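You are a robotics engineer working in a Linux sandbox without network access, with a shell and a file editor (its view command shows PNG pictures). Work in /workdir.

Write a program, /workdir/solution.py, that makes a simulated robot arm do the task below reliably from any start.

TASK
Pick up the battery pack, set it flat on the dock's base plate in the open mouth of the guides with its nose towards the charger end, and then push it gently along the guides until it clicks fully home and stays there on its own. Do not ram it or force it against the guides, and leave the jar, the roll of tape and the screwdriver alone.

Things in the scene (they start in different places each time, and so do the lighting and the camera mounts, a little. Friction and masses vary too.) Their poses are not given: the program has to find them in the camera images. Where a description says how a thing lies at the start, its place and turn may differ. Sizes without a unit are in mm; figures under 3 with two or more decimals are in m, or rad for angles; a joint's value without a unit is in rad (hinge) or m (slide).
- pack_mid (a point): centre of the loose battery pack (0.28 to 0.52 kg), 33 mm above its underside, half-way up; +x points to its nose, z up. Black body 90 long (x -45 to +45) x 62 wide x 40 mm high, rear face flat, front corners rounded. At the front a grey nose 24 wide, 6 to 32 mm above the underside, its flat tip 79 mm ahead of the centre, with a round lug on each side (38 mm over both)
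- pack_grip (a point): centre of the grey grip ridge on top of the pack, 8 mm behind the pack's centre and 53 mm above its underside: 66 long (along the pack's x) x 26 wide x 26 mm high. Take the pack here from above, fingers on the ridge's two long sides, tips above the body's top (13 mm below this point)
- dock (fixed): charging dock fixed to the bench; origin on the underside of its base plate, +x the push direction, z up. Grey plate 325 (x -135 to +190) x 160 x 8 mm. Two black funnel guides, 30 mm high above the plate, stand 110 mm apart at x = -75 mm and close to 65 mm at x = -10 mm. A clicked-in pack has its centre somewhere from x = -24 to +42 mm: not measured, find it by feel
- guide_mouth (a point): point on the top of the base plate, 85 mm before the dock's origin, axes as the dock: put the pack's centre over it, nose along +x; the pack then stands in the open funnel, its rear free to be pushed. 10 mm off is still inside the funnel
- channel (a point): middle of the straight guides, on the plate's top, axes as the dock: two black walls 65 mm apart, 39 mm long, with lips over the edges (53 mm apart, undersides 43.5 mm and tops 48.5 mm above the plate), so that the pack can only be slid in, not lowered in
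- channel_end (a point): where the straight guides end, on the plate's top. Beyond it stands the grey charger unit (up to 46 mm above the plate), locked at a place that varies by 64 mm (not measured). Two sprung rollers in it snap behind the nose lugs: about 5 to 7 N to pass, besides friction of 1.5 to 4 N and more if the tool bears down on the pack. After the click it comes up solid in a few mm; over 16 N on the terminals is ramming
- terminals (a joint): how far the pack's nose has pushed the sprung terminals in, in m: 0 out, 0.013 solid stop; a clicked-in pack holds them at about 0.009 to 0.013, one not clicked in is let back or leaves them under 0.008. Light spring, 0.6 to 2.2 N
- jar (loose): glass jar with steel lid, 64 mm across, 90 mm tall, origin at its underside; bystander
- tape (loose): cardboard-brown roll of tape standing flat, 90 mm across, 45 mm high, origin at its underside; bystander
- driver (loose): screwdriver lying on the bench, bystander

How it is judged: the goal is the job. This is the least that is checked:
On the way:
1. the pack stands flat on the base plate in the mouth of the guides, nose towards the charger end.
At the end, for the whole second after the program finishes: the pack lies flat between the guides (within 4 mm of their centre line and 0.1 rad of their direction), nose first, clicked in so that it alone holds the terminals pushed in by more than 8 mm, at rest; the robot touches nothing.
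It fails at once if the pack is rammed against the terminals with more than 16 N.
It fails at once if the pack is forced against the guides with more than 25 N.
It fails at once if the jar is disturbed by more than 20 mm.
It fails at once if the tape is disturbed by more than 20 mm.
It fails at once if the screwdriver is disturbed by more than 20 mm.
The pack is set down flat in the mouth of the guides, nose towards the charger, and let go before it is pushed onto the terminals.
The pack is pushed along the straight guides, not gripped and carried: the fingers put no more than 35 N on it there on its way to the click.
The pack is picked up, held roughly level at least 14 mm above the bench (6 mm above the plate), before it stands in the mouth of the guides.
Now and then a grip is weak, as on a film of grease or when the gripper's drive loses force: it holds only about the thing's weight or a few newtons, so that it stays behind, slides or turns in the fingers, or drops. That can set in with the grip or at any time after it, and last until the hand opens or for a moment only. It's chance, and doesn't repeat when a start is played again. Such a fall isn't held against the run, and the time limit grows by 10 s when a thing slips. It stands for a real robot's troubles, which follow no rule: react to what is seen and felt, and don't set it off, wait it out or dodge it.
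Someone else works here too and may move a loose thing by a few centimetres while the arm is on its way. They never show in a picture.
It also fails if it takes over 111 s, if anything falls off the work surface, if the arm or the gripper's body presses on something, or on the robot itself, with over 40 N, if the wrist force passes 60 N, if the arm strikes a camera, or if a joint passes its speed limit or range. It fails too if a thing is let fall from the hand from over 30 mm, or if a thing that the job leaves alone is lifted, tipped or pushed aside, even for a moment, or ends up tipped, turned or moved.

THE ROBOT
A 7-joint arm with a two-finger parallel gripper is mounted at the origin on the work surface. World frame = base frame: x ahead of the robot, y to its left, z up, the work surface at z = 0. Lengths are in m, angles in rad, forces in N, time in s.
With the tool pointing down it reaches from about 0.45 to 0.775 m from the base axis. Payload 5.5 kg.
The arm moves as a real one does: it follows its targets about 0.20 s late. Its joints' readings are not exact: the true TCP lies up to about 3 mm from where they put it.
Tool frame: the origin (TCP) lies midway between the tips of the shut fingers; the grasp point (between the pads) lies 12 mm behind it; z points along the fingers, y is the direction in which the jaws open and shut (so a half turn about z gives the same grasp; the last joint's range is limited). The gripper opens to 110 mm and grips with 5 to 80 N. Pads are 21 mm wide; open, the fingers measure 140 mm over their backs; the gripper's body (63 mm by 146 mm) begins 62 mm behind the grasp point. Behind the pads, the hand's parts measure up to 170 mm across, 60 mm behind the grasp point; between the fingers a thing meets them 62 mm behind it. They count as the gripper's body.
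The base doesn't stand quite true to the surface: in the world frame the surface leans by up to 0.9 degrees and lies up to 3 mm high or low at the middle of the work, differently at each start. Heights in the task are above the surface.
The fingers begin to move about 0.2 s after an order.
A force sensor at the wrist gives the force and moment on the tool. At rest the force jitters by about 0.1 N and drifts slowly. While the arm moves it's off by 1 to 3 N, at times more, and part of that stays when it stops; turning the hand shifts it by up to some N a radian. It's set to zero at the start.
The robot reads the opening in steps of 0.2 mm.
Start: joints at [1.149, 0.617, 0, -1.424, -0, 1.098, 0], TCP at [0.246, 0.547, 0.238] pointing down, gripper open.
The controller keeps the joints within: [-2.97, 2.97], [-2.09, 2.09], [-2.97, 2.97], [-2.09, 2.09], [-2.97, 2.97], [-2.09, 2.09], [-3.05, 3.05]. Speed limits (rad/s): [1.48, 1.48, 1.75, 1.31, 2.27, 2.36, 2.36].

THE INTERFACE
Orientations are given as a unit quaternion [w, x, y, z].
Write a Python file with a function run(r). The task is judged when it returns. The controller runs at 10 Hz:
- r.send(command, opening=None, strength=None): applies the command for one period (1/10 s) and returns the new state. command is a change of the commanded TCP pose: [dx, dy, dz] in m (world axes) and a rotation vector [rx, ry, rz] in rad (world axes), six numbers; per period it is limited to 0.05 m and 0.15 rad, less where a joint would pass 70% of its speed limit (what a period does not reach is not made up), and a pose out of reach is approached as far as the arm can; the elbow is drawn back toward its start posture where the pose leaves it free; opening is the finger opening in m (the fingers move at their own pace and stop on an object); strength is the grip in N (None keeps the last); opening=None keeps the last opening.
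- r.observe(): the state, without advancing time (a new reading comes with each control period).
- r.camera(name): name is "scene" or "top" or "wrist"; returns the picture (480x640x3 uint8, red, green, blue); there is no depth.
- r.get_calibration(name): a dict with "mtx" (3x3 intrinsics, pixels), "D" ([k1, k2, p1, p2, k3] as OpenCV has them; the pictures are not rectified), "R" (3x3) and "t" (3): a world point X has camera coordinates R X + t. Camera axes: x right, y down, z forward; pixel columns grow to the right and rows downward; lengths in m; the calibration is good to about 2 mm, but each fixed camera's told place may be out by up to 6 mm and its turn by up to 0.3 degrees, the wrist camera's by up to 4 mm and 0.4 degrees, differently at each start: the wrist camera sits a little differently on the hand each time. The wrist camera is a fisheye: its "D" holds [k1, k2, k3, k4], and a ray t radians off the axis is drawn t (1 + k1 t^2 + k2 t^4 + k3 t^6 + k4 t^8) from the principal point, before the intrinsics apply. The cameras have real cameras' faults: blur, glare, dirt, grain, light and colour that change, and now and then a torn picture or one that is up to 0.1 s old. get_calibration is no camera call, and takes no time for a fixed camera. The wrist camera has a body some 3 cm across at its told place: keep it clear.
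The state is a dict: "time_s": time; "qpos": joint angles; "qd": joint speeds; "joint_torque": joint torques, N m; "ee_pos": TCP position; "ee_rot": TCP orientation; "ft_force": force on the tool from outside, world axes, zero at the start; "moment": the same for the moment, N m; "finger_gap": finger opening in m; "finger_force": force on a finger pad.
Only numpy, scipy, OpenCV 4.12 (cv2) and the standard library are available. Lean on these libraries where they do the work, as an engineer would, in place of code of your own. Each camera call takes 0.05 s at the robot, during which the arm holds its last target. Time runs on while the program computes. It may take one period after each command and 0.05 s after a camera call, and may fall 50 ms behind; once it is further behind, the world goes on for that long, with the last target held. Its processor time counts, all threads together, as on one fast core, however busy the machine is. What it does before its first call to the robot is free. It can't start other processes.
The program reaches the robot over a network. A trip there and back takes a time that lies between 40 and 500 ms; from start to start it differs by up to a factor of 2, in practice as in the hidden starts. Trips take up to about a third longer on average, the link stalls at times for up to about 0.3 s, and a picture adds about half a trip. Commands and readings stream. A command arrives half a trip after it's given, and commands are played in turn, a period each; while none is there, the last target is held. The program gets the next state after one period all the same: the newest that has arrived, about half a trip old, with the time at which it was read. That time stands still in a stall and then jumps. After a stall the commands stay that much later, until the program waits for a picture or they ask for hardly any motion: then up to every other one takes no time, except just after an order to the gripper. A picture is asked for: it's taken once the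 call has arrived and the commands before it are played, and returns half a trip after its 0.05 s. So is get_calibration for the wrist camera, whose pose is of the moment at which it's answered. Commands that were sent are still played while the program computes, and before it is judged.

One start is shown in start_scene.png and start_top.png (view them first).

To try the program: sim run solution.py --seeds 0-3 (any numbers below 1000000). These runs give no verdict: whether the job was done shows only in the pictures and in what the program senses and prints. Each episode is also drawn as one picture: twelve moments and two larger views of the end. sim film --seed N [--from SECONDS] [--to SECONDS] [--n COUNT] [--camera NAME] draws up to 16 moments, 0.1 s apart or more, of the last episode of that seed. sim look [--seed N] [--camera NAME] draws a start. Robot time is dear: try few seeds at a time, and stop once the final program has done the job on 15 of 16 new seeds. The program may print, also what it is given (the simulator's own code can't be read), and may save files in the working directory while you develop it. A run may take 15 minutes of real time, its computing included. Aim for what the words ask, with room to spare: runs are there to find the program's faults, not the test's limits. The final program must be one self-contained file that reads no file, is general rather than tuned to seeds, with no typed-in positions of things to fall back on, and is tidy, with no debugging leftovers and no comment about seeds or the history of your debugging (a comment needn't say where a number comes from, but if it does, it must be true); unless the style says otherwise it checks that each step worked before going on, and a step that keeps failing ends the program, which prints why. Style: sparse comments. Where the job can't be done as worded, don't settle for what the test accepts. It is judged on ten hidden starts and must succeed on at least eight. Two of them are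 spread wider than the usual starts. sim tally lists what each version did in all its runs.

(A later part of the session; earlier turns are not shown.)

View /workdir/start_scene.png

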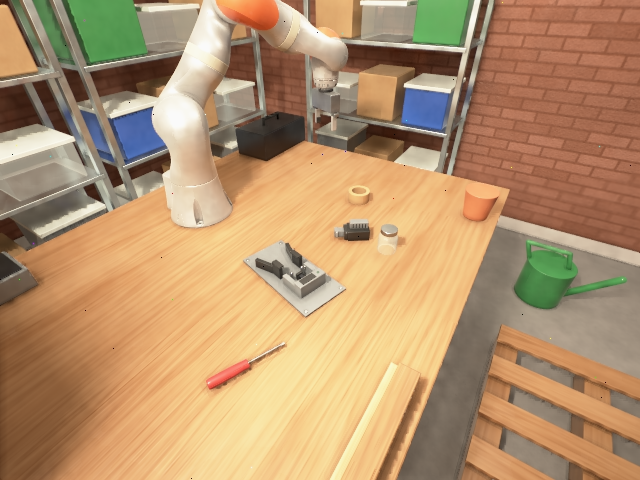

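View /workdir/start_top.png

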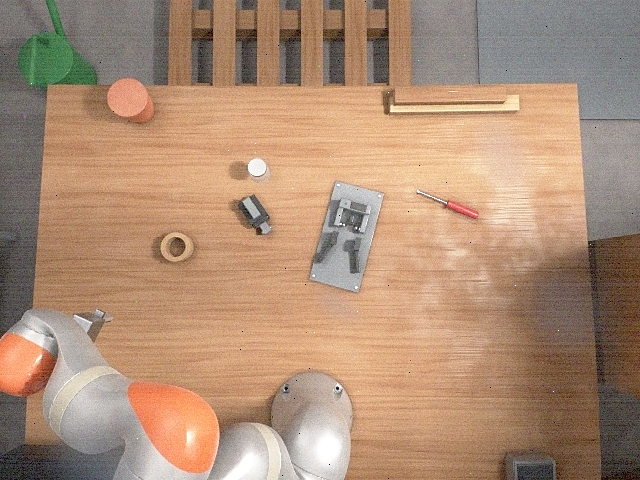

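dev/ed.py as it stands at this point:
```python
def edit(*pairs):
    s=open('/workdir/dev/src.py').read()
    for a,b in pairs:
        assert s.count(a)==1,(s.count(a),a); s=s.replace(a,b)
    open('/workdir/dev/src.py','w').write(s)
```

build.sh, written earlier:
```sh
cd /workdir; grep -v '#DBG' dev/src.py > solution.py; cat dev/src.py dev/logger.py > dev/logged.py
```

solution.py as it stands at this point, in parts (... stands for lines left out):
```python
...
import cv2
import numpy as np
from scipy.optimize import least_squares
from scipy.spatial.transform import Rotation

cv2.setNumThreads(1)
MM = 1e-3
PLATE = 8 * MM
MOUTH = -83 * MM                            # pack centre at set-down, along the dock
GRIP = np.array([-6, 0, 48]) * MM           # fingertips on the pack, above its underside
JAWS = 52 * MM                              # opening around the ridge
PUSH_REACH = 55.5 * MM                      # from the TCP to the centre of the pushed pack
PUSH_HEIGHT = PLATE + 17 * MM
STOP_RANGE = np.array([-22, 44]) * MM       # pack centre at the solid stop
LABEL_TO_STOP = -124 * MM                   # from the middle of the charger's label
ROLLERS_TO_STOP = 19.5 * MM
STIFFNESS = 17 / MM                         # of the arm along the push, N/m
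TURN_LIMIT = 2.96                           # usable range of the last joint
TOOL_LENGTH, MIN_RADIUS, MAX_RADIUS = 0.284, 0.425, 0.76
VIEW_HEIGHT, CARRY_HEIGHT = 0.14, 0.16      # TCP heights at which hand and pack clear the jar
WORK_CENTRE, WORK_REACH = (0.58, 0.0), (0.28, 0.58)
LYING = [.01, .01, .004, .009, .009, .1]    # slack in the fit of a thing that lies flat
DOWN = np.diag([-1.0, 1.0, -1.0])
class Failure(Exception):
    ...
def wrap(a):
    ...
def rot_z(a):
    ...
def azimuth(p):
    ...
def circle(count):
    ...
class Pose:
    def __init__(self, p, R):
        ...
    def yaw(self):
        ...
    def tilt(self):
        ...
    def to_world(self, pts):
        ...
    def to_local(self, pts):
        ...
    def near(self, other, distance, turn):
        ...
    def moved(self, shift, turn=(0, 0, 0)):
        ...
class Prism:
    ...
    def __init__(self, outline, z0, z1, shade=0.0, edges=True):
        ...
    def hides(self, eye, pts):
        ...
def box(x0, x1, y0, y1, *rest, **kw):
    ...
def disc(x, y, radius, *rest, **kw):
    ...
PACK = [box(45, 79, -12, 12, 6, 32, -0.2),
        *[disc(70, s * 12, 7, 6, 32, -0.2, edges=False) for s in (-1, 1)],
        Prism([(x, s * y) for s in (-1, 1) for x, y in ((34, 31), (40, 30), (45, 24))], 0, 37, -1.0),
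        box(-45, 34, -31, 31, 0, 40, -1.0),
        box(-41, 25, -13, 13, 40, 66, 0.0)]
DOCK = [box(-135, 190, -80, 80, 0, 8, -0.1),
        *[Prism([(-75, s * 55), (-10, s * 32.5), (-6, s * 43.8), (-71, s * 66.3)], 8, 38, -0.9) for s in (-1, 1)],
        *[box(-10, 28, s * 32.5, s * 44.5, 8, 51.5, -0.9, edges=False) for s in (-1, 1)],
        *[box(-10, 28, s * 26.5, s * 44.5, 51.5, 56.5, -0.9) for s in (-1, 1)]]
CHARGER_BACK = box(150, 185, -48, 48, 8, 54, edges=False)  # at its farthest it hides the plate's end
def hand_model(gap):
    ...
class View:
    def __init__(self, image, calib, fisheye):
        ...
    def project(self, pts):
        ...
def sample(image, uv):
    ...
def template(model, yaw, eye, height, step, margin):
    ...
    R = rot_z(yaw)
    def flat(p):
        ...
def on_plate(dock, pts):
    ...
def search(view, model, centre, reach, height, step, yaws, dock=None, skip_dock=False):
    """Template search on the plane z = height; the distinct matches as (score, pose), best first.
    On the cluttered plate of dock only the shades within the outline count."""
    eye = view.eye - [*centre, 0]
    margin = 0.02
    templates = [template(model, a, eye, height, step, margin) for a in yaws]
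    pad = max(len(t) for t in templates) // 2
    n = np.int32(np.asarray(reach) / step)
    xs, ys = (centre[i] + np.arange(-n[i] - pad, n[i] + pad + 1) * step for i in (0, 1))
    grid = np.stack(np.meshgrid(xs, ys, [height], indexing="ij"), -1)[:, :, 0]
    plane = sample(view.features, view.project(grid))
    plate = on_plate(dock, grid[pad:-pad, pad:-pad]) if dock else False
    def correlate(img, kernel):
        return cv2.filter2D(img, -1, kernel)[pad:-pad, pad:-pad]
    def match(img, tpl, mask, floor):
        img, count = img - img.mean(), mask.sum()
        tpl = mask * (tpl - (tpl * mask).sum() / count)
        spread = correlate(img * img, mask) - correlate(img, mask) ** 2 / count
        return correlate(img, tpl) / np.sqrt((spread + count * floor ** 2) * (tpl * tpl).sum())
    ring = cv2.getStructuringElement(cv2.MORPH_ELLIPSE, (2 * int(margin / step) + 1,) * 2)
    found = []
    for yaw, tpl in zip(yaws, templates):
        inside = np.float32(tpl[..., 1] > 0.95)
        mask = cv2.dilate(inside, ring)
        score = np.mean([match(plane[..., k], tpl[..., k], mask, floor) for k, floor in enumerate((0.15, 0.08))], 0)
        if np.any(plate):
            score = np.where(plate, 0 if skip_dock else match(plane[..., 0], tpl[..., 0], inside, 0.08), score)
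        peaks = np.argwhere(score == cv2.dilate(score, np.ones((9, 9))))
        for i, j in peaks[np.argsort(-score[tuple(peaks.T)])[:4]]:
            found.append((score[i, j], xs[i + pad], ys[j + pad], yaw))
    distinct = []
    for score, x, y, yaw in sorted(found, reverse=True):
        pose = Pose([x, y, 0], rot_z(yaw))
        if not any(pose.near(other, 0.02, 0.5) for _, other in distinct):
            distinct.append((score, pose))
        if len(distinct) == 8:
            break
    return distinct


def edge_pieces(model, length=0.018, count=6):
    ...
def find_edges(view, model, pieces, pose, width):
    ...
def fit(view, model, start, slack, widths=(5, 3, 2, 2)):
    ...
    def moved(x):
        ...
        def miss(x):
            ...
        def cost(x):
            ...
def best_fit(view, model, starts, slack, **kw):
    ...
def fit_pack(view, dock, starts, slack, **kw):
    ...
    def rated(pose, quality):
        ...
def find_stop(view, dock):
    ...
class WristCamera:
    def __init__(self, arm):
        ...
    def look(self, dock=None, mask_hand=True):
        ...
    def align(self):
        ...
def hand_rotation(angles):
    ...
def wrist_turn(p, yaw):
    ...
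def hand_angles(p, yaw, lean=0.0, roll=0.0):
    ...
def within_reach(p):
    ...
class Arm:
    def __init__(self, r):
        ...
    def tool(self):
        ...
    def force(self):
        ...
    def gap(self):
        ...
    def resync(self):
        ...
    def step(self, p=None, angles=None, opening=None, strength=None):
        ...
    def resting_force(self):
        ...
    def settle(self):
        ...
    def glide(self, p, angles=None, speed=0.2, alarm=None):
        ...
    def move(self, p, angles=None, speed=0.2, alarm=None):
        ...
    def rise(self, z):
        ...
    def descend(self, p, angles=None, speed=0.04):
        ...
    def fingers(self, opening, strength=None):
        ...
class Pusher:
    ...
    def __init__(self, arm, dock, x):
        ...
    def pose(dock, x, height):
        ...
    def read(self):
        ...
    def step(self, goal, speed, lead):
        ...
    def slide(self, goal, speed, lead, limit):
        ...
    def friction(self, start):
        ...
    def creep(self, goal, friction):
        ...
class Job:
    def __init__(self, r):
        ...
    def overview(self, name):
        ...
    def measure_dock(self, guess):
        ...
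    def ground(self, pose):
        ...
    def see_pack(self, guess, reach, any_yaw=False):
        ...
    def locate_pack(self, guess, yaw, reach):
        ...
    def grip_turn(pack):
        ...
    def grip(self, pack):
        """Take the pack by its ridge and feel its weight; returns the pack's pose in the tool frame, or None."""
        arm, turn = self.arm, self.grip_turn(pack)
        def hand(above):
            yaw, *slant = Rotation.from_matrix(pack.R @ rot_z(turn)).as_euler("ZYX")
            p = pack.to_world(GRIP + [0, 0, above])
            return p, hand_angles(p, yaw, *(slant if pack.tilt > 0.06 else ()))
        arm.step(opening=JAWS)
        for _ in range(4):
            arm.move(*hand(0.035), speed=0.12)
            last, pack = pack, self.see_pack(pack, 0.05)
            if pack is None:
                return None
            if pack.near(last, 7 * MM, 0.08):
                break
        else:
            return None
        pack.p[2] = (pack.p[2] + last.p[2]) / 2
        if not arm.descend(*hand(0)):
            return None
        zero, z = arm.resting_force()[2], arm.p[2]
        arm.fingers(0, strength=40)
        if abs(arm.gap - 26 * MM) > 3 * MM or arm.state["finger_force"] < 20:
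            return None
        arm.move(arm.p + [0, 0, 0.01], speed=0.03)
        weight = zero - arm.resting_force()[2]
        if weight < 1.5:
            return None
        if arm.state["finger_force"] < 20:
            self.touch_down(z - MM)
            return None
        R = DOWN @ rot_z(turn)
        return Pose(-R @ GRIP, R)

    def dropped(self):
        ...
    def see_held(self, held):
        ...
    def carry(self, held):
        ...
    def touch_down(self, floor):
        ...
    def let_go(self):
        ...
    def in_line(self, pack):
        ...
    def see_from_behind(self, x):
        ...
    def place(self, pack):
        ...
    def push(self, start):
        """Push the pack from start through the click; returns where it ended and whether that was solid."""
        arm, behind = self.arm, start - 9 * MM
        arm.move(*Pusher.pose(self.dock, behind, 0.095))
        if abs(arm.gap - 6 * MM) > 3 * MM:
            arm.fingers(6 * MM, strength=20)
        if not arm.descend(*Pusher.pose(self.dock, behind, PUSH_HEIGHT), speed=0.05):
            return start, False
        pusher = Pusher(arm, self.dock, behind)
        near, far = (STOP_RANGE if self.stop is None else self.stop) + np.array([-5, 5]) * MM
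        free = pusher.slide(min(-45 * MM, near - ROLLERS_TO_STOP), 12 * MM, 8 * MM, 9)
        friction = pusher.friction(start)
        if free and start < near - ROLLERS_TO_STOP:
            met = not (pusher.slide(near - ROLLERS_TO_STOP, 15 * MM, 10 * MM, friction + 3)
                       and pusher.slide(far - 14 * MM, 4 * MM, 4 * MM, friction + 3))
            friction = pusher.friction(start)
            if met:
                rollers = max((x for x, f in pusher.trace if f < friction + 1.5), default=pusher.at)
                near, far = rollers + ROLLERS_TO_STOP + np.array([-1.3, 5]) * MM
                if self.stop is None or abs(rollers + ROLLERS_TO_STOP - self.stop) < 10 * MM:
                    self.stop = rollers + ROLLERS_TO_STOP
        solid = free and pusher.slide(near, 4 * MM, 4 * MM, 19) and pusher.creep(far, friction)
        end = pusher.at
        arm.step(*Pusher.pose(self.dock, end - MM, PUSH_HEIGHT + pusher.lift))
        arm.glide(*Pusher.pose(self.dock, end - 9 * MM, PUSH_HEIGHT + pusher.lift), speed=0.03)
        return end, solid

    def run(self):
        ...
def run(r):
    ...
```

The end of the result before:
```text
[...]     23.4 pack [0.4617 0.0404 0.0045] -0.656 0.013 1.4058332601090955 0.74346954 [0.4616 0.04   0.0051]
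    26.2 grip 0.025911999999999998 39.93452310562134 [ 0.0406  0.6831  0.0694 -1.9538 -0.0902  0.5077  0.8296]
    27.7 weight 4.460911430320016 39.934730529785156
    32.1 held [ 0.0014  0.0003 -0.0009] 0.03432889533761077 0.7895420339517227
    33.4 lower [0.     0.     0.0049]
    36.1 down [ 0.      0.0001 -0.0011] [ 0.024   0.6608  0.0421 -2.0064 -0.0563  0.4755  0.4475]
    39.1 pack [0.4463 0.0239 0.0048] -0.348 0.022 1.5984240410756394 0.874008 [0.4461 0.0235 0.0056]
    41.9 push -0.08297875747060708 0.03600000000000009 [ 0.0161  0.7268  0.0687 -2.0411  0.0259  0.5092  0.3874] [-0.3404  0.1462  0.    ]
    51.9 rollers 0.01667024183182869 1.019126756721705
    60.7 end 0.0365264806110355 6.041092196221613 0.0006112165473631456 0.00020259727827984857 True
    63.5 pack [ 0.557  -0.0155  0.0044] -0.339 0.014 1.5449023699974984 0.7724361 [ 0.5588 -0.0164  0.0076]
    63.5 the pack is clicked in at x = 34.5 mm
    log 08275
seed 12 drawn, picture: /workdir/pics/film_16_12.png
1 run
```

```bash
cd /workdir/dev; python3 - <<'E'
from ed import edit
edit(('JAWS = 52 * MM','JAWS = 46 * MM'),('hand(0.035)','hand(0.05)'),
('''    plate = on_plate(dock, grid[pad:-pad, pad:-pad]) if dock else False
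''','''    plate = barred = False
    if dock:
        cells = grid[pad:-pad, pad:-pad]
        plate = on_plate(dock, cells)
        barred = plate & (skip_dock | (dock.to_local(cells)[..., 0] > STOP_RANGE[1] + 0.01))
'''),
('''        if np.any(plate):
            score = np.where(plate, 0 if skip_dock else match(plane[..., 0], tpl[..., 0], inside, 0.08), score)
''','''        if np.any(plate) and not skip_dock:
            score = np.where(plate, match(plane[..., 0], tpl[..., 0], inside, 0.08), score)
        score = np.where(barred, 0, score)
'''),
('''        arm, behind = self.arm, start - 9 * MM
''','''        arm, lean = self.arm, Pusher.pose(self.dock, start, PUSH_HEIGHT)[1][1]
        behind = start - 9 * MM - 0.05 * max(lean, 0)
'''))
E
sh build.sh; cd ..; cat solution.py; awk 'length>120' solution.py
```

```text
"""Pick up the battery pack, stand it in the mouth of the dock and push it home."""
import cv2
import numpy as np
from scipy.optimize import least_squares
from scipy.spatial.transform import Rotation

cv2.setNumThreads(1)
MM = 1e-3
PLATE = 8 * MM
MOUTH = -83 * MM                            # pack centre at set-down, along the dock
GRIP = np.array([-6, 0, 48]) * MM           # fingertips on the pack, above its underside
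JAWS = 46 * MM                              # opening around the ridge
PUSH_REACH = 55.5 * MM                      # from the TCP to the centre of the pushed pack
PUSH_HEIGHT = PLATE + 17 * MM
STOP_RANGE = np.array([-22, 44]) * MM       # pack centre at the solid stop
LABEL_TO_STOP = -124 * MM                   # from the middle of the charger's label
ROLLERS_TO_STOP = 19.5 * MM
STIFFNESS = 17 / MM                         # of the arm along the push, N/m
TURN_LIMIT = 2.96                           # usable range of the last joint
TOOL_LENGTH, MIN_RADIUS, MAX_RADIUS = 0.284, 0.425, 0.76
VIEW_HEIGHT, CARRY_HEIGHT = 0.14, 0.16      # TCP heights at which hand and pack clear the jar
WORK_CENTRE, WORK_REACH = (0.58, 0.0), (0.28, 0.58)
LYING = [.01, .01, .004, .009, .009, .1]    # slack in the fit of a thing that lies flat
DOWN = np.diag([-1.0, 1.0, -1.0])


class Failure(Exception):
    pass


def wrap(a):
    return (a + np.pi) % (2 * np.pi) - np.pi


def rot_z(a):
    return Rotation.from_euler("z", a).as_matrix()


def azimuth(p):
    return np.arctan2(p[1], p[0])


def circle(count):
    return np.linspace(0, 2 * np.pi, count, endpoint=False)


class Pose:
    def __init__(self, p, R):
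        self.p, self.R = np.array(p, float), R

    @property
    def yaw(self):
        return np.arctan2(self.R[1, 0], self.R[0, 0])

    @property
    def tilt(self):
        return np.arccos(min(self.R[2, 2], 1))

    def to_world(self, pts):
        return np.asarray(pts) @ self.R.T + self.p

    def to_local(self, pts):
        return (np.asarray(pts) - self.p) @ self.R

    def near(self, other, distance, turn):
        return np.linalg.norm(self.p - other.p) < distance and abs(wrap(self.yaw - other.yaw)) < turn

    def moved(self, shift, turn=(0, 0, 0)):
        return Pose(self.to_world(shift), self.R @ Rotation.from_rotvec(turn).as_matrix())


# ---------------------------------------------------------------- shapes (mm)

class Prism:
    """Upright convex prism; shade is its rough log brightness against the bench."""

    def __init__(self, outline, z0, z1, shade=0.0, edges=True):
        xy = cv2.convexHull(np.float32(outline))[:, 0].astype(float) * MM
        self.low, self.top = (np.c_[xy, np.full(len(xy), z * MM)] for z in (z0, z1))
        side = np.cross(np.roll(self.top, -1, 0) - self.top, [0, 0, 1])
        side /= np.linalg.norm(side, axis=1, keepdims=True)
        self.normals = np.r_[side, [[0, 0, 1], [0, 0, -1]]]
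        self.offsets = np.r_[(side * self.top).sum(1), z1 * MM, -z0 * MM]
        self.shade, self.edges = shade, edges

    def hides(self, eye, pts):
        room = self.offsets - 0.3 * MM - pts @ self.normals.T
        rate = (eye - pts) @ self.normals.T
        t = room / np.where(np.abs(rate) < 1e-9, 1e-9, rate)
        enter = np.where(rate < 0, t, 0).max(1).clip(0)
        return enter < np.where(rate >= 0, t, 1).min(1).clip(max=1)


def box(x0, x1, y0, y1, *rest, **kw):
    return Prism([(x0, y0), (x1, y0), (x1, y1), (x0, y1)], *rest, **kw)


def disc(x, y, radius, *rest, **kw):
    a = circle(16)
    return Prism(np.c_[x + radius * np.cos(a), y + radius * np.sin(a)], *rest, **kw)


PACK = [box(45, 79, -12, 12, 6, 32, -0.2),
        *[disc(70, s * 12, 7, 6, 32, -0.2, edges=False) for s in (-1, 1)],
        Prism([(x, s * y) for s in (-1, 1) for x, y in ((34, 31), (40, 30), (45, 24))], 0, 37, -1.0),
        box(-45, 34, -31, 31, 0, 40, -1.0),
        box(-41, 25, -13, 13, 40, 66, 0.0)]
DOCK = [box(-135, 190, -80, 80, 0, 8, -0.1),
        *[Prism([(-75, s * 55), (-10, s * 32.5), (-6, s * 43.8), (-71, s * 66.3)], 8, 38, -0.9) for s in (-1, 1)],
        *[box(-10, 28, s * 32.5, s * 44.5, 8, 51.5, -0.9, edges=False) for s in (-1, 1)],
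        *[box(-10, 28, s * 26.5, s * 44.5, 51.5, 56.5, -0.9) for s in (-1, 1)]]
CHARGER_BACK = box(150, 185, -48, 48, 8, 54, edges=False)  # at its farthest it hides the plate's end


def hand_model(gap):
    half = gap / MM / 2
    return [*[box(-10.5, 10.5, s * half, s * (half + 2.5), -24, 0) for s in (-1, 1)],
            *[box(-10.5, 10.5, s * (half + 2.5), s * (half + 15), -74, 0) for s in (-1, 1)],
            box(-33, 33, -85, 85, -150, -71, edges=False)]


# ---------------------------------------------------------------- vision

class View:
    def __init__(self, image, calib, fisheye):
        self.K, self.D, self.R, t = (np.array(calib[k], float) for k in ("mtx", "D", "R", "t"))
        self.eye, self.fisheye = -self.R.T @ t, fisheye
        log = np.log(cv2.medianBlur(image, 3).astype(np.float32) + 12)
        self.features = np.dstack([log.mean(2), log[..., 2] - log[..., 0]])
        self.colour = cv2.GaussianBlur(np.float32(image), (0, 0), 0.6)
        self.screens = []

    def project(self, pts):
        cam = ((pts.reshape(-1, 3) - self.eye) @ self.R.T)
        rho = np.hypot(cam[:, 0], cam[:, 1]) + 1e-12
        if self.fisheye:
            t = np.arctan2(rho, cam[:, 2])
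            radial = self.D[:4]
        else:
            t = (rho / cam[:, 2].clip(1e-6)).clip(max=1)
            radial = self.D[[0, 1, 4]]
        xy = cam[:, :2] * (t * np.polyval(np.r_[radial[::-1], 1], t * t) / rho)[:, None]
        return (xy * np.diag(self.K)[:2] + self.K[:2, 2]).reshape(*pts.shape[:-1], 2)


def sample(image, uv):
    return cv2.remap(image, np.float32(uv), None, cv2.INTER_LINEAR, borderMode=cv2.BORDER_REPLICATE)


def template(model, yaw, eye, height, step, margin):
    """The model as seen from eye, drawn on a level plane, with the weight of each cell."""
    fine = 3
    R = rot_z(yaw)
    def flat(p):
        p = p @ R.T
        return (eye + (p - eye) * ((height - eye[2]) / (p[:, 2:] - eye[2])))[:, 1::-1]
    faces = [(flat(np.r_[s.low, s.top]), flat(s.top), s.shade) for s in model]
    half = int((max(np.abs(f[0]).max() for f in faces) + margin) / step) + 1
    size = 2 * half + 1
    canvas = np.zeros((size * fine, size * fine, 3), np.float32)
    for hull, top, shade in faces:
        for poly, value in ((hull, shade - 0.4), (top, shade)):
            px = cv2.convexHull(np.int32(np.round((poly / step + half) * fine + 1)))
            cv2.fillConvexPoly(canvas, px, (value, 1, 0))
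    return cv2.resize(canvas, (size, size), interpolation=cv2.INTER_AREA)[..., :2]


def on_plate(dock, pts):
    return (np.abs(dock.to_local(pts)[..., :2] - [0.0275, 0]) < [0.165, 0.085]).all(-1)


def search(view, model, centre, reach, height, step, yaws, dock=None, skip_dock=False):
    """Template search on the plane z = height; the distinct matches as (score, pose), best first.
    On the cluttered plate of dock only the shades within the outline count."""
    eye = view.eye - [*centre, 0]
    margin = 0.02
    templates = [template(model, a, eye, height, step, margin) for a in yaws]
    pad = max(len(t) for t in templates) // 2
    n = np.int32(np.asarray(reach) / step)
    xs, ys = (centre[i] + np.arange(-n[i] - pad, n[i] + pad + 1) * step for i in (0, 1))
    grid = np.stack(np.meshgrid(xs, ys, [height], indexing="ij"), -1)[:, :, 0]
    plane = sample(view.features, view.project(grid))
    plate = barred = False
    if dock:
        cells = grid[pad:-pad, pad:-pad]
        plate = on_plate(dock, cells)
        barred = plate & (skip_dock | (dock.to_local(cells)[..., 0] > STOP_RANGE[1] + 0.01))
    def correlate(img, kernel):
        return cv2.filter2D(img, -1, kernel)[pad:-pad, pad:-pad]
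    def match(img, tpl, mask, floor):
        img, count = img - img.mean(), mask.sum()
        tpl = mask * (tpl - (tpl * mask).sum() / count)
        spread = correlate(img * img, mask) - correlate(img, mask) ** 2 / count
        return correlate(img, tpl) / np.sqrt((spread + count * floor ** 2) * (tpl * tpl).sum())
    ring = cv2.getStructuringElement(cv2.MORPH_ELLIPSE, (2 * int(margin / step) + 1,) * 2)
    found = []
    for yaw, tpl in zip(yaws, templates):
        inside = np.float32(tpl[..., 1] > 0.95)
        mask = cv2.dilate(inside, ring)
        score = np.mean([match(plane[..., k], tpl[..., k], mask, floor) for k, floor in enumerate((0.15, 0.08))], 0)
        if np.any(plate) and not skip_dock:
            score = np.where(plate, match(plane[..., 0], tpl[..., 0], inside, 0.08), score)
        score = np.where(barred, 0, score)
        peaks = np.argwhere(score == cv2.dilate(score, np.ones((9, 9))))
        for i, j in peaks[np.argsort(-score[tuple(peaks.T)])[:4]]:
            found.append((score[i, j], xs[i + pad], ys[j + pad], yaw))
    distinct = []
    for score, x, y, yaw in sorted(found, reverse=True):
        pose = Pose([x, y, 0], rot_z(yaw))
        if not any(pose.near(other, 0.02, 0.5) for _, other in distinct):
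            distinct.append((score, pose))
        if len(distinct) == 8:
            break
    return distinct


def edge_pieces(model, length=0.018, count=6):
    """The model's edges cut into short pieces, as an array (piece, point, xyz)."""
    pieces = []
    for s in model:
        if not s.edges:
            continue
        ends = [*zip(s.top, np.roll(s.top, 1, 0)), *zip(s.low, np.roll(s.low, 1, 0)), *zip(s.low, s.top)]
        for a, b in ends:
            span = np.linalg.norm(b - a)
            if span > 9 * MM:
                n = int(np.ceil(span / length))
                t = np.linspace(1.5 * MM / span, 1 - 1.5 * MM / span, n * count)
                pieces.extend((a + t[:, None] * (b - a)).reshape(n, count, 3))
    return np.array(pieces)


def find_edges(view, model, pieces, pose, width):
    """For each visible piece: the piece, its normal in the picture, the edge found and its weight."""
    pts = pose.to_world(pieces.reshape(-1, 3))
    hidden = np.any([s.hides(frame.to_local(view.eye), frame.to_local(pts))
                     for frame, s in view.screens + [(pose, s) for s in model]], 0)
    pieces = pieces[~hidden.reshape(pieces.shape[:2]).any(1)]
    uv = view.project(pose.to_world(pieces))
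    along = uv[:, -1] - uv[:, 0]
    size = np.linalg.norm(along, axis=1)
    use = size > 3
    if not use.any():
        return None
    pieces, uv, size = pieces[use], uv[use], size[use]
    normal = along[use, ::-1] * [1, -1] / size[:, None]
    steps = np.arange(-width - 0.75, width + 0.76, 0.25)
    where = uv[:, :, None] + normal[:, None, None] * steps[:, None]
    profile = sample(view.colour, where.reshape(-1, len(steps), 2)).reshape(*where.shape[:3], 3).mean(1)
    slope = (profile[:, 4:] - profile[:, :-4]) / (profile.mean((1, 2), keepdims=True) + 15)
    strength = np.hypot(slope.mean(2), 2 * (slope[..., 2] - slope[..., 0]))
    mid, steps = strength[:, 1:-1], steps[3:-3]
    peak = (mid >= strength[:, :-2]) & (mid >= strength[:, 2:])
    merit = peak * np.sqrt(mid) * np.exp(-0.5 * (steps / (0.7 * width)) ** 2)
    best = merit.argmax(1)
    contrast = (mid * peak)[np.arange(len(best)), best]
    weight = np.clip((contrast - 0.025) / 0.08, 0, 1) * np.sqrt(np.minimum(size / 8, 1))
    return pieces, normal, view.project(pose.to_world(pieces.mean(1))) + normal * steps[best, None], weight


def fit(view, model, start, slack, widths=(5, 3, 2, 2)):
    """Fit the model's edges to the picture. slack is the spread of shift (m) and turn (rad) in
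    model axes. Returns the pose and the share of its visible edges that the picture bears out."""
    pieces = edge_pieces(model)
    def moved(x):
        return start.moved(*np.split(x * slack, 2))
    x = np.zeros(6)
    for width in widths:
        found = find_edges(view, model, pieces, moved(x), width)
        if found is None:
            return start, 0.0
        seen, normal, target, weight = found
        middle = seen.mean(1)
        def miss(x):
            return ((view.project(moved(x).to_world(middle)) - target) * normal).sum(1)
        def cost(x):
            e, scale = miss(x), 0.25 * width
            return np.r_[weight * np.sign(e) * scale * np.sqrt(np.log1p((e / scale) ** 2)) / 0.5, x]
        x = least_squares(cost, x, method="lm", xtol=1e-3, ftol=1e-3, max_nfev=60).x
    # Lengthwise and crosswise edges both have to agree, or the model may have slid along one kind.
    good = (np.abs(miss(x)) < 1) & (weight > 0.2)
    crosswise = np.abs(seen[:, -1] - seen[:, 0]).argmax(1) == 1
    shares = [good[kind].sum() / max(kind.sum(), 1) for kind in (crosswise, ~crosswise)]
    return moved(x), np.sqrt(np.prod(shares))


def best_fit(view, model, starts, slack, **kw):
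    return max((fit(view, model, start, slack, **kw) for start in starts), key=lambda f: f[1])


def fit_pack(view, dock, starts, slack, **kw):
    """The best fit of the pack, rated from 0 to 2 by its edges and its shades together."""
    def rated(pose, quality):
        middle = pose.to_world([0, 0, 0.048])
        return pose, quality + search(view, PACK, middle[:2], (0.004, 0.004), 0.048, 0.003, [pose.yaw], dock)[0][0]
    return max((rated(*fit(view, PACK, start, slack, **kw)) for start in starts), key=lambda f: f[1])


def find_stop(view, dock):
    """Where the pack's centre will come up solid, going by the charger's dark label; None if unclear."""
    xs = np.arange(STOP_RANGE[0] - 20 * MM, STOP_RANGE[1] + 20 * MM, MM) - LABEL_TO_STOP
    grid = np.stack(np.meshgrid(xs, np.arange(-43, 22) * MM, [PLATE + 46 * MM], indexing="ij"), -1)[:, :, 0]
    strip = sample(view.colour, view.project(dock.to_world(grid))).mean(2)
    label = np.pad(np.zeros((23, 51), np.float32), ((3, 3), (7, 7)), constant_values=1)
    score = cv2.matchTemplate(strip, cv2.GaussianBlur(label, (0, 0), 1), cv2.TM_CCOEFF_NORMED)[:, 0]
    return xs[score.argmax() + len(label) // 2] + LABEL_TO_STOP if score.max() > 0.6 else None


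class WristCamera:
    def __init__(self, arm):
        self.arm, self.calib = arm, arm.r.get_calibration("wrist")
        R, tool = np.array(self.calib["R"]), arm.tool
        self.turn, self.place = R @ tool.R, tool.to_local(-R.T @ self.calib["t"])

    def look(self, dock=None, mask_hand=True):
        """A view in which what lies behind the hand, or behind the guides of dock, counts as hidden."""
        image = self.arm.r.camera("wrist")
        self.arm.state = self.arm.r.observe()
        tool, hand = self.arm.tool, hand_model(self.arm.gap)
        R = self.turn @ tool.R.T
        view = View(image, dict(self.calib, R=R, t=-R @ tool.to_world(self.place)), fisheye=True)
        view.screens = [(tool, s) for s in hand if mask_hand] + [(dock, s) for s in DOCK[1:] if dock]
        return view

    def align(self):
        """Correct the camera's told place from where it sees the open fingers."""
        for _ in range(3):
            view, tool = self.look(mask_hand=False), self.arm.tool
            starts = [tool.moved([x * MM, y * MM, 0]) for x in (-3, 0, 3) for y in (-3, 0, 3)]
< truncated lines 330-488 >
...ing, which bounds the force at any delay."""
        self.x = max(self.x, min(goal, self.x + speed / 10, self.at + lead))
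        self.lift = min(self.lift + 0.005 * MM * max(self.down - 0.5, 0), 2 * MM)  # do not bear down on the pack
        fresh = self.arm.step(*self.pose(self.dock, self.x, PUSH_HEIGHT + self.lift))
        self.read()
        if fresh:
            self.trace.append((self.at, self.push))
        return fresh

    def slide(self, goal, speed, lead, limit):
        """Push on to goal; False as soon as the force passes limit."""
        for _ in range(400):
            if self.x >= goal:
                return True
            self.step(goal, speed, lead)
            if min((f for _, f in self.trace[-2:]), default=0) > limit or abs(self.across) > 10:
                break
        return False

    def friction(self, start):
        forces = [f for x, f in self.trace if x > start + 4 * MM][-20:]
        return np.median(forces) if len(forces) > 4 else 1.5

    def creep(self, goal, friction):
        """Feel for the solid stop; False if there is none up to goal."""
        lead, anchor, stalled = (np.clip(friction, 1, 4.5) + 9.5) / STIFFNESS, self.at, 0
        while self.at < goal and stalled < 40:
            if not self.step(np.inf, 2 * MM, lead + 0.01 * MM * max(stalled - 10, 0)):
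                continue
            if self.push > friction + 5:
                return True
            anchor, stalled = (self.at, 0) if self.at > anchor + 0.3 * MM else (anchor, stalled + 1)
        return False


# ---------------------------------------------------------------- job

class Job:
    def __init__(self, r):
        self.r, self.arm = r, Arm(r)
        self.park = self.arm.p, self.arm.angles
        self.wrist = WristCamera(self.arm)
        self.dock = self.stop = None

    def overview(self, name):
        """Rough poses of dock and pack from a fixed camera, with the arm out of its way."""
        if np.linalg.norm(self.arm.p - self.park[0]) > 0.01:
            self.arm.rise(VIEW_HEIGHT)
            self.arm.move(*self.park, speed=0.35)
        view = View(self.r.camera(name), self.r.get_calibration(name), fisheye=False)
        dock = self.dock or search(view, DOCK, WORK_CENTRE, WORK_REACH, 0.015, 0.007, circle(48))[0][1]
        found = search(view, PACK, WORK_CENTRE, WORK_REACH, 0.045, 0.005, circle(24), dock, skip_dock=True)
        return dock, found[0][1]

    def measure_dock(self, guess):
        p = within_reach(guess.to_world([-0.07, 0, VIEW_HEIGHT]))
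        self.arm.move(p, hand_angles(p, guess.yaw), speed=0.35)
        self.wrist.align()
        model, turns = DOCK + [CHARGER_BACK], np.arange(-3, 4) * 0.04
        for _ in range(3):
            view = self.wrist.look()
            score, best = max((search(view, DOCK, way.p[:2], (0.035, 0.035), 0.01, 0.004, way.yaw + turns)[0]
                               for way in (guess, guess.moved([0.055, 0, 0], [0, 0, np.pi]))), key=lambda f: f[0])
            best, _ = fit(view, model, best, LYING)
            starts = [Pose([*best.p[:2], z * MM], rot_z(best.yaw)) for z in (-9, -6, -3, 0, 3, 6)]
            dock, quality = best_fit(view, model, starts, LYING, widths=(3, 2, 2))
            if quality > 0.55:
                self.dock, self.stop = dock, find_stop(view, dock)
                return True
        return False

    def ground(self, pose):
        """The pose put flat on the bench or, if it is over the plate, on that."""
        z = self.dock.p[2] + PLATE * on_plate(self.dock, pose.p)
        return Pose(np.r_[pose.p[:2], z], rot_z(pose.yaw))

    def see_pack(self, guess, reach, any_yaw=False):
        """The pack's pose from the wrist camera, or None."""
        for attempt in range(3):
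            view = self.wrist.look(self.dock)
            yaws = circle(30) if any_yaw or attempt else guess.yaw + np.arange(-2, 3) * 0.1
            found = search(view, PACK, guess.p[:2], [reach + 0.02 * attempt] * 2, 0.048, 0.003, yaws, self.dock)
            starts = [self.ground(pose) for score, pose in found if score > found[0][0] - 0.25]
            best, _ = fit_pack(view, self.dock, starts + [guess], LYING)
            starts = [self.ground(best.moved([x * MM, 0, 0])) for x in (-8, 8)]
            pack, rating = fit_pack(view, self.dock, starts + [best], LYING)
            if rating < 1.3 and np.linalg.norm(best.p - self.dock.p) < 0.22:
                # It may lie aslant on the plate's edge or on a guide.
                starts = [best.moved([0, 0, z], 0.3 * np.array([np.cos(a), np.sin(a), 0]))
                          for z in (0.005, 0.02) for a in circle(8)]
                aslant = fit_pack(view, self.dock, starts, [.01, .01, .015, .2, .2, .2], widths=(7, 5, 3, 2, 2))
                if aslant[1] > rating + 0.15:
                    pack, rating = aslant
            if rating > (0.95 if attempt and pack.near(guess, 9 * MM, 0.08) else 1.15):
                return pack
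        return None

    def locate_pack(self, guess, yaw, reach):
        """Hover near guess with the hand at yaw and find the pack, if need be with the fixed cameras."""
        for name in (None, "top", "scene"):
            if name:
                guess = self.overview(name)[1]
                yaw = azimuth(guess.p)
            self.arm.step(opening=JAWS)
            self.arm.rise(VIEW_HEIGHT)
            p = within_reach(np.r_[guess.p[:2], VIEW_HEIGHT] - rot_z(yaw) @ [0.04, 0, 0])
            self.arm.move(p, hand_angles(p, yaw), speed=0.3)
            pack = self.see_pack(guess, reach, any_yaw=True)
            if pack:
                return pack
        raise Failure("the pack is not to be seen standing upright")

    @staticmethod
    def grip_turn(pack):
        """The camera goes on the nose's side, unless the last joint cannot turn that far."""
        return 0.0 if abs(wrist_turn(pack.p, pack.yaw)) < TURN_LIMIT else np.pi

    def grip(self, pack):
        """Take the pack by its ridge and feel its weight; returns the pack's pose in the tool frame, or None."""
        arm, turn = self.arm, self.grip_turn(pack)
        def hand(above):
            yaw, *slant = Rotation.from_matrix(pack.R @ rot_z(turn)).as_euler("ZYX")
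            p = pack.to_world(GRIP + [0, 0, above])
            return p, hand_angles(p, yaw, *(slant if pack.tilt > 0.06 else ()))
        arm.step(opening=JAWS)
        for _ in range(4):
            arm.move(*hand(0.05), speed=0.12)
            last, pack = pack, self.see_pack(pack, 0.05)
            if pack is None:
                return None
            if pack.near(last, 7 * MM, 0.08):
                break
        else:
            return None
        pack.p[2] = (pack.p[2] + last.p[2]) / 2
        if not arm.descend(*hand(0)):
            return None
        zero, z = arm.resting_force()[2], arm.p[2]
        arm.fingers(0, strength=40)
        if abs(arm.gap - 26 * MM) > 3 * MM or arm.state["finger_force"] < 20:
            return None
        arm.move(arm.p + [0, 0, 0.01], speed=0.03)
        weight = zero - arm.resting_force()[2]
        if weight < 1.5:
            return None
        if arm.state["finger_force"] < 20:
            self.touch_down(z - MM)
            return None
        R = DOWN @ rot_z(turn)
        return Pose(-R @ GRIP, R)

    def dropped(self):
        return self.arm.gap < 20 * MM

    def see_held(self, held):
        """World pose of the pack in the fingers, in which it may have slid or turned; None if unclear."""
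        for _ in range(2):
            view, tool = self.wrist.look(), self.arm.tool
            nominal = Pose(tool.to_world(held.p), tool.R @ held.R)
            slack = [.005, .001, .005, .005, .06, .01]
            pack, quality = fit(view, PACK, nominal, slack)
            if quality < 0.65:
                pivot = GRIP + [0, 0, 0.01]
                starts = [nominal.moved(pivot, [0, pitch, 0]).moved(-pivot - [0, 0, slid])
                          for pitch in np.arange(-3, 4) * 0.15 for slid in (0, 0.007, 0.014)]
                other = best_fit(view, PACK, starts, slack)
                if other[1] > quality + 0.1:
                    pack, quality = other
            if quality > 0.5:
                return pack
        return None

    def carry(self, held):
        """Take the pack to the mouth and set it down; False if it is lost on the way."""
        arm, dock = self.arm, self.dock
        mouth = dock.to_world([MOUTH, 0, PLATE])
        yaw = dock.yaw + (np.pi if held.R[0, 0] > 0 else 0)
        angles = hand_angles(mouth, yaw)
        # If the last joint falls short, the pack stands askew with its nose centred and is gripped anew.
        skew = wrap(angles[0] - yaw)
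        target = dock.moved([MOUTH + 0.06 - 0.03 * abs(skew), 0, PLATE], [0, 0, skew]).moved([-0.06, 0, 0])
        down = target.to_world(GRIP)
        if not (arm.glide(np.r_[arm.p[:2], CARRY_HEIGHT], speed=0.12, alarm=self.dropped)
                and arm.move(np.r_[down[:2], CARRY_HEIGHT], angles, alarm=self.dropped)
                and arm.move(down + [0, 0, 0.022], speed=0.12, alarm=self.dropped)):
            return False
        pack = self.see_held(held)
        if self.dropped():
            return False
        if pack:
            clearance = min(dock.to_local(pack.to_world(s.low))[:, 2].min() for s in PACK) - PLATE
            lower = np.clip(clearance - 3 * MM, 0, 19 * MM)
            if not arm.move(arm.p - [0, 0, lower], speed=0.05, alarm=self.dropped):
                return False
        self.touch_down(down[2] - 7.5 * MM)
        return not self.dropped()

    def touch_down(self, floor):
        """Lower until the pack's weight is taken; a light grip lets it give in the fingers."""
        arm = self.arm
        zero = arm.resting_force()[2]
        for _ in range(150):
            z = max(arm.p[2] - 0.3 * MM, arm.tool.p[2] - 1.5 * MM, floor)
            arm.step(np.r_[arm.p[:2], z], strength=6)
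            if arm.force[2] - zero > 2.2 or arm.tool.p[2] < floor + 0.3 * MM or self.dropped():
                break
        arm.step(np.r_[arm.p[:2], arm.tool.p[2]])

    def let_go(self):
        if self.arm.gap < JAWS - 2 * MM:
            self.arm.fingers(JAWS, strength=20)
        if self.arm.gap < JAWS - 8 * MM:
            raise Failure("the fingers do not open")

    def in_line(self, pack):
        x, y, z = self.dock.to_local(pack.p)
        return (MOUTH - 0.015 < x < STOP_RANGE[1] + 0.005 and abs(y) < 5 * MM and abs(z - PLATE) < 12 * MM
                and abs(wrap(pack.yaw - self.dock.yaw)) < 0.08 and pack.tilt < 0.06)

    def see_from_behind(self, x):
        """Hover behind a pack expected at x on the centre line and find it."""
        self.arm.rise(self.dock.p[2] + 0.095)
        self.arm.step(opening=6 * MM, strength=20)
        self.arm.move(*Pusher.pose(self.dock, x - 9 * MM, 0.095))
        return self.see_pack(self.dock.moved([x, 0, PLATE]), 0.03)

    def place(self, pack):
        """Get the pack standing in line in the mouth; returns its pose there."""
        for _ in range(6):
            held = self.grip(pack)
            if held is None:
                print("no good grip: trying again")
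                guess = pack
            elif self.carry(held):
                self.let_go()
                pack = self.see_from_behind(MOUTH)
                if pack and self.in_line(pack):
                    return pack
                print("the pack is not in line: gripping it again")
                if pack:
                    continue
                guess = self.dock.moved([MOUTH, 0, PLATE])
            else:
                print("the pack slipped from the fingers: looking for it")
                guess = self.ground(Pose(self.arm.tool.p, self.arm.tool.R @ held.R))
            self.let_go()
            pack = self.locate_pack(guess, self.arm.angles[0], 0.11)
            if self.in_line(pack):
                return pack
        raise Failure("the pack could not be set in the mouth of the guides")

    def push(self, start):
        """Push the pack from start through the click; returns where it ended and whether that was solid."""
        arm, lean = self.arm, Pusher.pose(self.dock, start, PUSH_HEIGHT)[1][1]
        behind = start - 9 * MM - 0.05 * max(lean, 0)
        arm.move(*Pusher.pose(self.dock, behind, 0.095))
        if abs(arm.gap - 6 * MM) > 3 * MM:
            arm.fingers(6 * MM, strength=20)
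        if not arm.descend(*Pusher.pose(self.dock, behind, PUSH_HEIGHT), speed=0.05):
            return start, False
        pusher = Pusher(arm, self.dock, behind)
        near, far = (STOP_RANGE if self.stop is None else self.stop) + np.array([-5, 5]) * MM
        free = pusher.slide(min(-45 * MM, near - ROLLERS_TO_STOP), 12 * MM, 8 * MM, 9)
        friction = pusher.friction(start)
        if free and start < near - ROLLERS_TO_STOP:
            met = not (pusher.slide(near - ROLLERS_TO_STOP, 15 * MM, 10 * MM, friction + 3)
                       and pusher.slide(far - 14 * MM, 4 * MM, 4 * MM, friction + 3))
            friction = pusher.friction(start)
            if met:
                rollers = max((x for x, f in pusher.trace if f < friction + 1.5), default=pusher.at)
                near, far = rollers + ROLLERS_TO_STOP + np.array([-1.3, 5]) * MM
                if self.stop is None or abs(rollers + ROLLERS_TO_STOP - self.stop) < 10 * MM:
                    self.stop = rollers + ROLLERS_TO_STOP
        solid = free and pusher.slide(near, 4 * MM, 4 * MM, 19) and pusher.creep(far, friction)
        end = pusher.at
        arm.step(*Pusher.pose(self.dock, end - MM, PUSH_HEIGHT + pusher.lift))
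        arm.glide(*Pusher.pose(self.dock, end - 9 * MM, PUSH_HEIGHT + pusher.lift), speed=0.03)
        return end, solid

    def run(self):
        for name in ("top", "scene", "top"):
            dock, pack = self.overview(name)
            if self.measure_dock(dock):
                break
        else:
            raise Failure("the dock is not to be seen")
        pack = self.place(self.locate_pack(pack, pack.yaw + self.grip_turn(pack), 0.07))
        for _ in range(3):
            end, solid = self.push(self.dock.to_local(pack.p)[0])
            pack = self.see_from_behind(end)
            if pack is None:
                raise Failure("the pack is not to be seen after the push")
            x = self.dock.to_local(pack.p)[0]
            if solid and self.in_line(pack) and abs(x - end) < 6 * MM:
                print(f"the pack is clicked in at x = {x / MM:.1f} mm")
                return
            print("the pack is not home: pushing again")
            if not self.in_line(pack):
                if x > MOUTH + 0.025:
                    raise Failure("the pack is stuck askew between the guides")
                pack = self.place(pack)
        raise Failure("the pack does not click in")


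def run(r):
    try:
        Job(r).run()
    except Failure as reason:
        print("stopped:", reason)
```

```bash
cd /workdir/dev; python3 - <<'E'
from ed import edit
edit(('''drawn on a level plane, with the weight of each cell."""''','''drawn on a level plane: shade and cover of each cell."""'),
('''            if quality > 0.55:
                self.dock''','''            if quality > 0.45 and score > 0.35:
                self.dock'''),
('''            if rating < 1.3 and np.linalg.norm(best.p - self.dock.p) < 0.22:
''','''            by_dock = np.linalg.norm(best.p - self.dock.p) < 0.22
            if by_dock and rating < 1.3:
'''),
('''            if rating > (0.95 if attempt and pack.near(guess, 9 * MM, 0.08) else 1.15):
''','''            plausible = not by_dock or pack.near(guess, 9 * MM, 0.08)
            if rating > (0.95 if attempt and plausible else 1.15):
'''),
('cam = ((pts.reshape(-1, 3) - self.eye) @ self.R.T)','cam = (pts.reshape(-1, 3) - self.eye) @ self.R.T'),
('''print(f"the pack is clicked in at x = {x / MM:.1f} mm")''','''print(f"clicked in: stop felt at x = {end / MM:.1f} mm, pack seen resting at {x / MM:.1f} mm")'''))
E
sh build.sh; cd ..; sim run solution.py --seeds 100-105
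```

```text
seed 100: ran (52.16 s, 2.38 s of it while the program computed)
  peaks (forces smoothed over 0.04 s; joint_speed as a share of its limit): {'wrist_N': 11.69, 'joint_speed': 0.5}
  printed:
    the pack is clicked in at x = 21.2 mm
seed 101: ran (56.21 s, 2.14 s of it while the program computed)
  peaks (forces smoothed over 0.04 s; joint_speed as a share of its limit): {'wrist_N': 10.01, 'joint_speed': 0.42}
  printed:
    the pack is clicked in at x = 38.5 mm
seed 102: ran (56.3 s, 2.6 s of it while the program computed)
  peaks (forces smoothed over 0.04 s; joint_speed as a share of its limit): {'wrist_N': 10.89, 'joint_speed': 0.55}; upsets: ['pack was moved 26 mm at 2.3 s']
  printed:
    the pack is clicked in at x = 41.1 mm
seed 103: ran (53.18 s, 2.02 s of it while the program computed)
  peaks (forces smoothed over 0.04 s; joint_speed as a share of its limit): {'wrist_N': 10.42, 'joint_speed': 0.53}; upsets: ['pack was moved 18 mm at 2.3 s']
  printed:
    the pack is clicked in at x = 21.8 mm
seed 104: ran (48.99 s, 2.01 s of it while the program computed)
  peaks (forces smoothed over 0.04 s; joint_speed as a share of its limit): {'wrist_N': 12.33, 'joint_speed': 0.34}
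  printed:
    the pack is clicked in at x = 18.5 mm
seed 105: ran (51.71 s, 2.58 s of it while the program computed)
  peaks (forces smoothed over 0.04 s; joint_speed as a share of its limit): {'wrist_N': 11.5, 'joint_speed': 0.36}; upsets: ['pack was moved 29 mm at 2.9 s']
  printed:
    the pack is clicked in at x = 15.4 mm
seed 100 drawn, picture: /workdir/pics/film_22_100.png
seed 101 drawn, picture: /workdir/pics/film_22_101.png
seed 102 drawn, picture: /workdir/pics/film_22_102.png
seed 103 drawn, picture: /workdir/pics/film_22_103.png
seed 104 drawn, picture: /workdir/pics/film_22_104.png
seed 105 drawn, picture: /workdir/pics/film_22_105.png
6 run
  File "<stdin>", line 15
    ('''print(f"the pack is clicked in at x = {x / MM:.1f} mm")''','''print(f"clicked in: stop felt at x = {end / MM:.1f} mm, pack seen resting at {x / MM:.1f} mm")'''))
                                                                                                                                                                    ^
SyntaxError: unterminated triple-quoted string literal (detected at line 15)
```

```bash
cd /workdir/dev; python3 - <<'E' && sh build.sh && cd .. && sim run solution.py --seeds 200-207
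from ed import edit
edit(('drawn on a level plane, with the weight of each cell.','drawn on a level plane: shade and cover of each cell.'),
('''            if quality > 0.55:
                self.dock''','''            if quality > 0.45 and score > 0.35:
                self.dock'''),
('''            if rating < 1.3 and np.linalg.norm(best.p - self.dock.p) < 0.22:
''','''            by_dock = np.linalg.norm(best.p - self.dock.p) < 0.22
            if by_dock and rating < 1.3:
'''),
('''            if rating > (0.95 if attempt and pack.near(guess, 9 * MM, 0.08) else 1.15):
''','''            plausible = not by_dock or pack.near(guess, 9 * MM, 0.08)
            if rating > (0.95 if attempt and plausible else 1.15):
'''),
('cam = ((pts.reshape(-1, 3) - self.eye) @ self.R.T)','cam = (pts.reshape(-1, 3) - self.eye) @ self.R.T'),
('the pack is clicked in at x = {x / MM:.1f} mm','clicked in: stop felt at x = {end / MM:.1f} mm, pack seen resting at {x / MM:.1f} mm'))
E
```

```text
seed 200: ran (49.94 s, 2.33 s of it while the program computed)
  peaks (forces smoothed over 0.04 s; joint_speed as a share of its limit): {'wrist_N': 11.07, 'joint_speed': 0.35}
  printed:
    clicked in: stop felt at x = -19.3 mm, pack seen resting at -21.3 mm
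seed 201: ran (51.06 s, 2.06 s of it while the program computed)
  peaks (forces smoothed over 0.04 s; joint_speed as a share of its limit): {'wrist_N': 13.09, 'joint_speed': 0.38}
  printed:
    clicked in: stop felt at x = 35.2 mm, pack seen resting at 33.0 mm
seed 202: ran (61.74 s, 2.98 s of it while the program computed)
  peaks (forces smoothed over 0.04 s; joint_speed as a share of its limit): {'wrist_N': 11.85, 'joint_speed': 0.52}
  printed:
    no good grip: trying again
    clicked in: stop felt at x = -7.7 mm, pack seen resting at -9.9 mm
seed 203: ran (52.97 s, 2.64 s of it while the program computed)
  peaks (forces smoothed over 0.04 s; joint_speed as a share of its limit): {'wrist_N': 13.03, 'joint_speed': 0.46}; upsets: ['pack was moved 23 mm at 2.9 s']
  printed:
    clicked in: stop felt at x = 21.9 mm, pack seen resting at 20.0 mm
seed 204: ran (52.33 s, 2.16 s of it while the program computed)
  peaks (forces smoothed over 0.04 s; joint_speed as a share of its limit): {'wrist_N': 12.15, 'joint_speed': 0.36}
  printed:
    clicked in: stop felt at x = 41.5 mm, pack seen resting at 40.2 mm
seed 205: ran (58.15 s, 2.09 s of it while the program computed)
  peaks (forces smoothed over 0.04 s; joint_speed as a share of its limit): {'wrist_N': 12.92, 'joint_speed': 0.39}; upsets: ['pack was moved 21 mm at 3.1 s']
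  printed:
    clicked in: stop felt at x = 2.1 mm, pack seen resting at 1.0 mm
seed 206: ran (64.94 s, 2.98 s of it while the program computed)
  peaks (forces smoothed over 0.04 s; joint_speed as a share of its limit): {'wrist_N': 11.37, 'joint_speed': 0.39}; upsets: ['pack was moved 22 mm at 7.5 s']
  printed:
    no good grip: trying again
    clicked in: stop felt at x = 19.4 mm, pack seen resting at 17.5 mm
seed 207: ran (60.65 s, 1.97 s of it while the program computed)
  peaks (forces smoothed over 0.04 s; joint_speed as a share of its limit): {'wrist_N': 11.46, 'joint_speed': 0.39}; upsets: ['pack was moved 16 mm at 2.0 s']
  printed:
    clicked in: stop felt at x = 21.7 mm, pack seen resting at 20.9 mm
seed 200 drawn, picture: /workdir/pics/film_30_200.png
seed 201 drawn, picture: /workdir/pics/film_30_201.png
seed 202 drawn, picture: /workdir/pics/film_30_202.png
seed 203 drawn, picture: /workdir/pics/film_30_203.png
seed 204 drawn, picture: /workdir/pics/film_30_204.png
seed 205 drawn, picture: /workdir/pics/film_30_205.png
seed 206 drawn, picture: /workdir/pics/film_30_206.png
seed 207 drawn, picture: /workdir/pics/film_30_207.png
8 run
```

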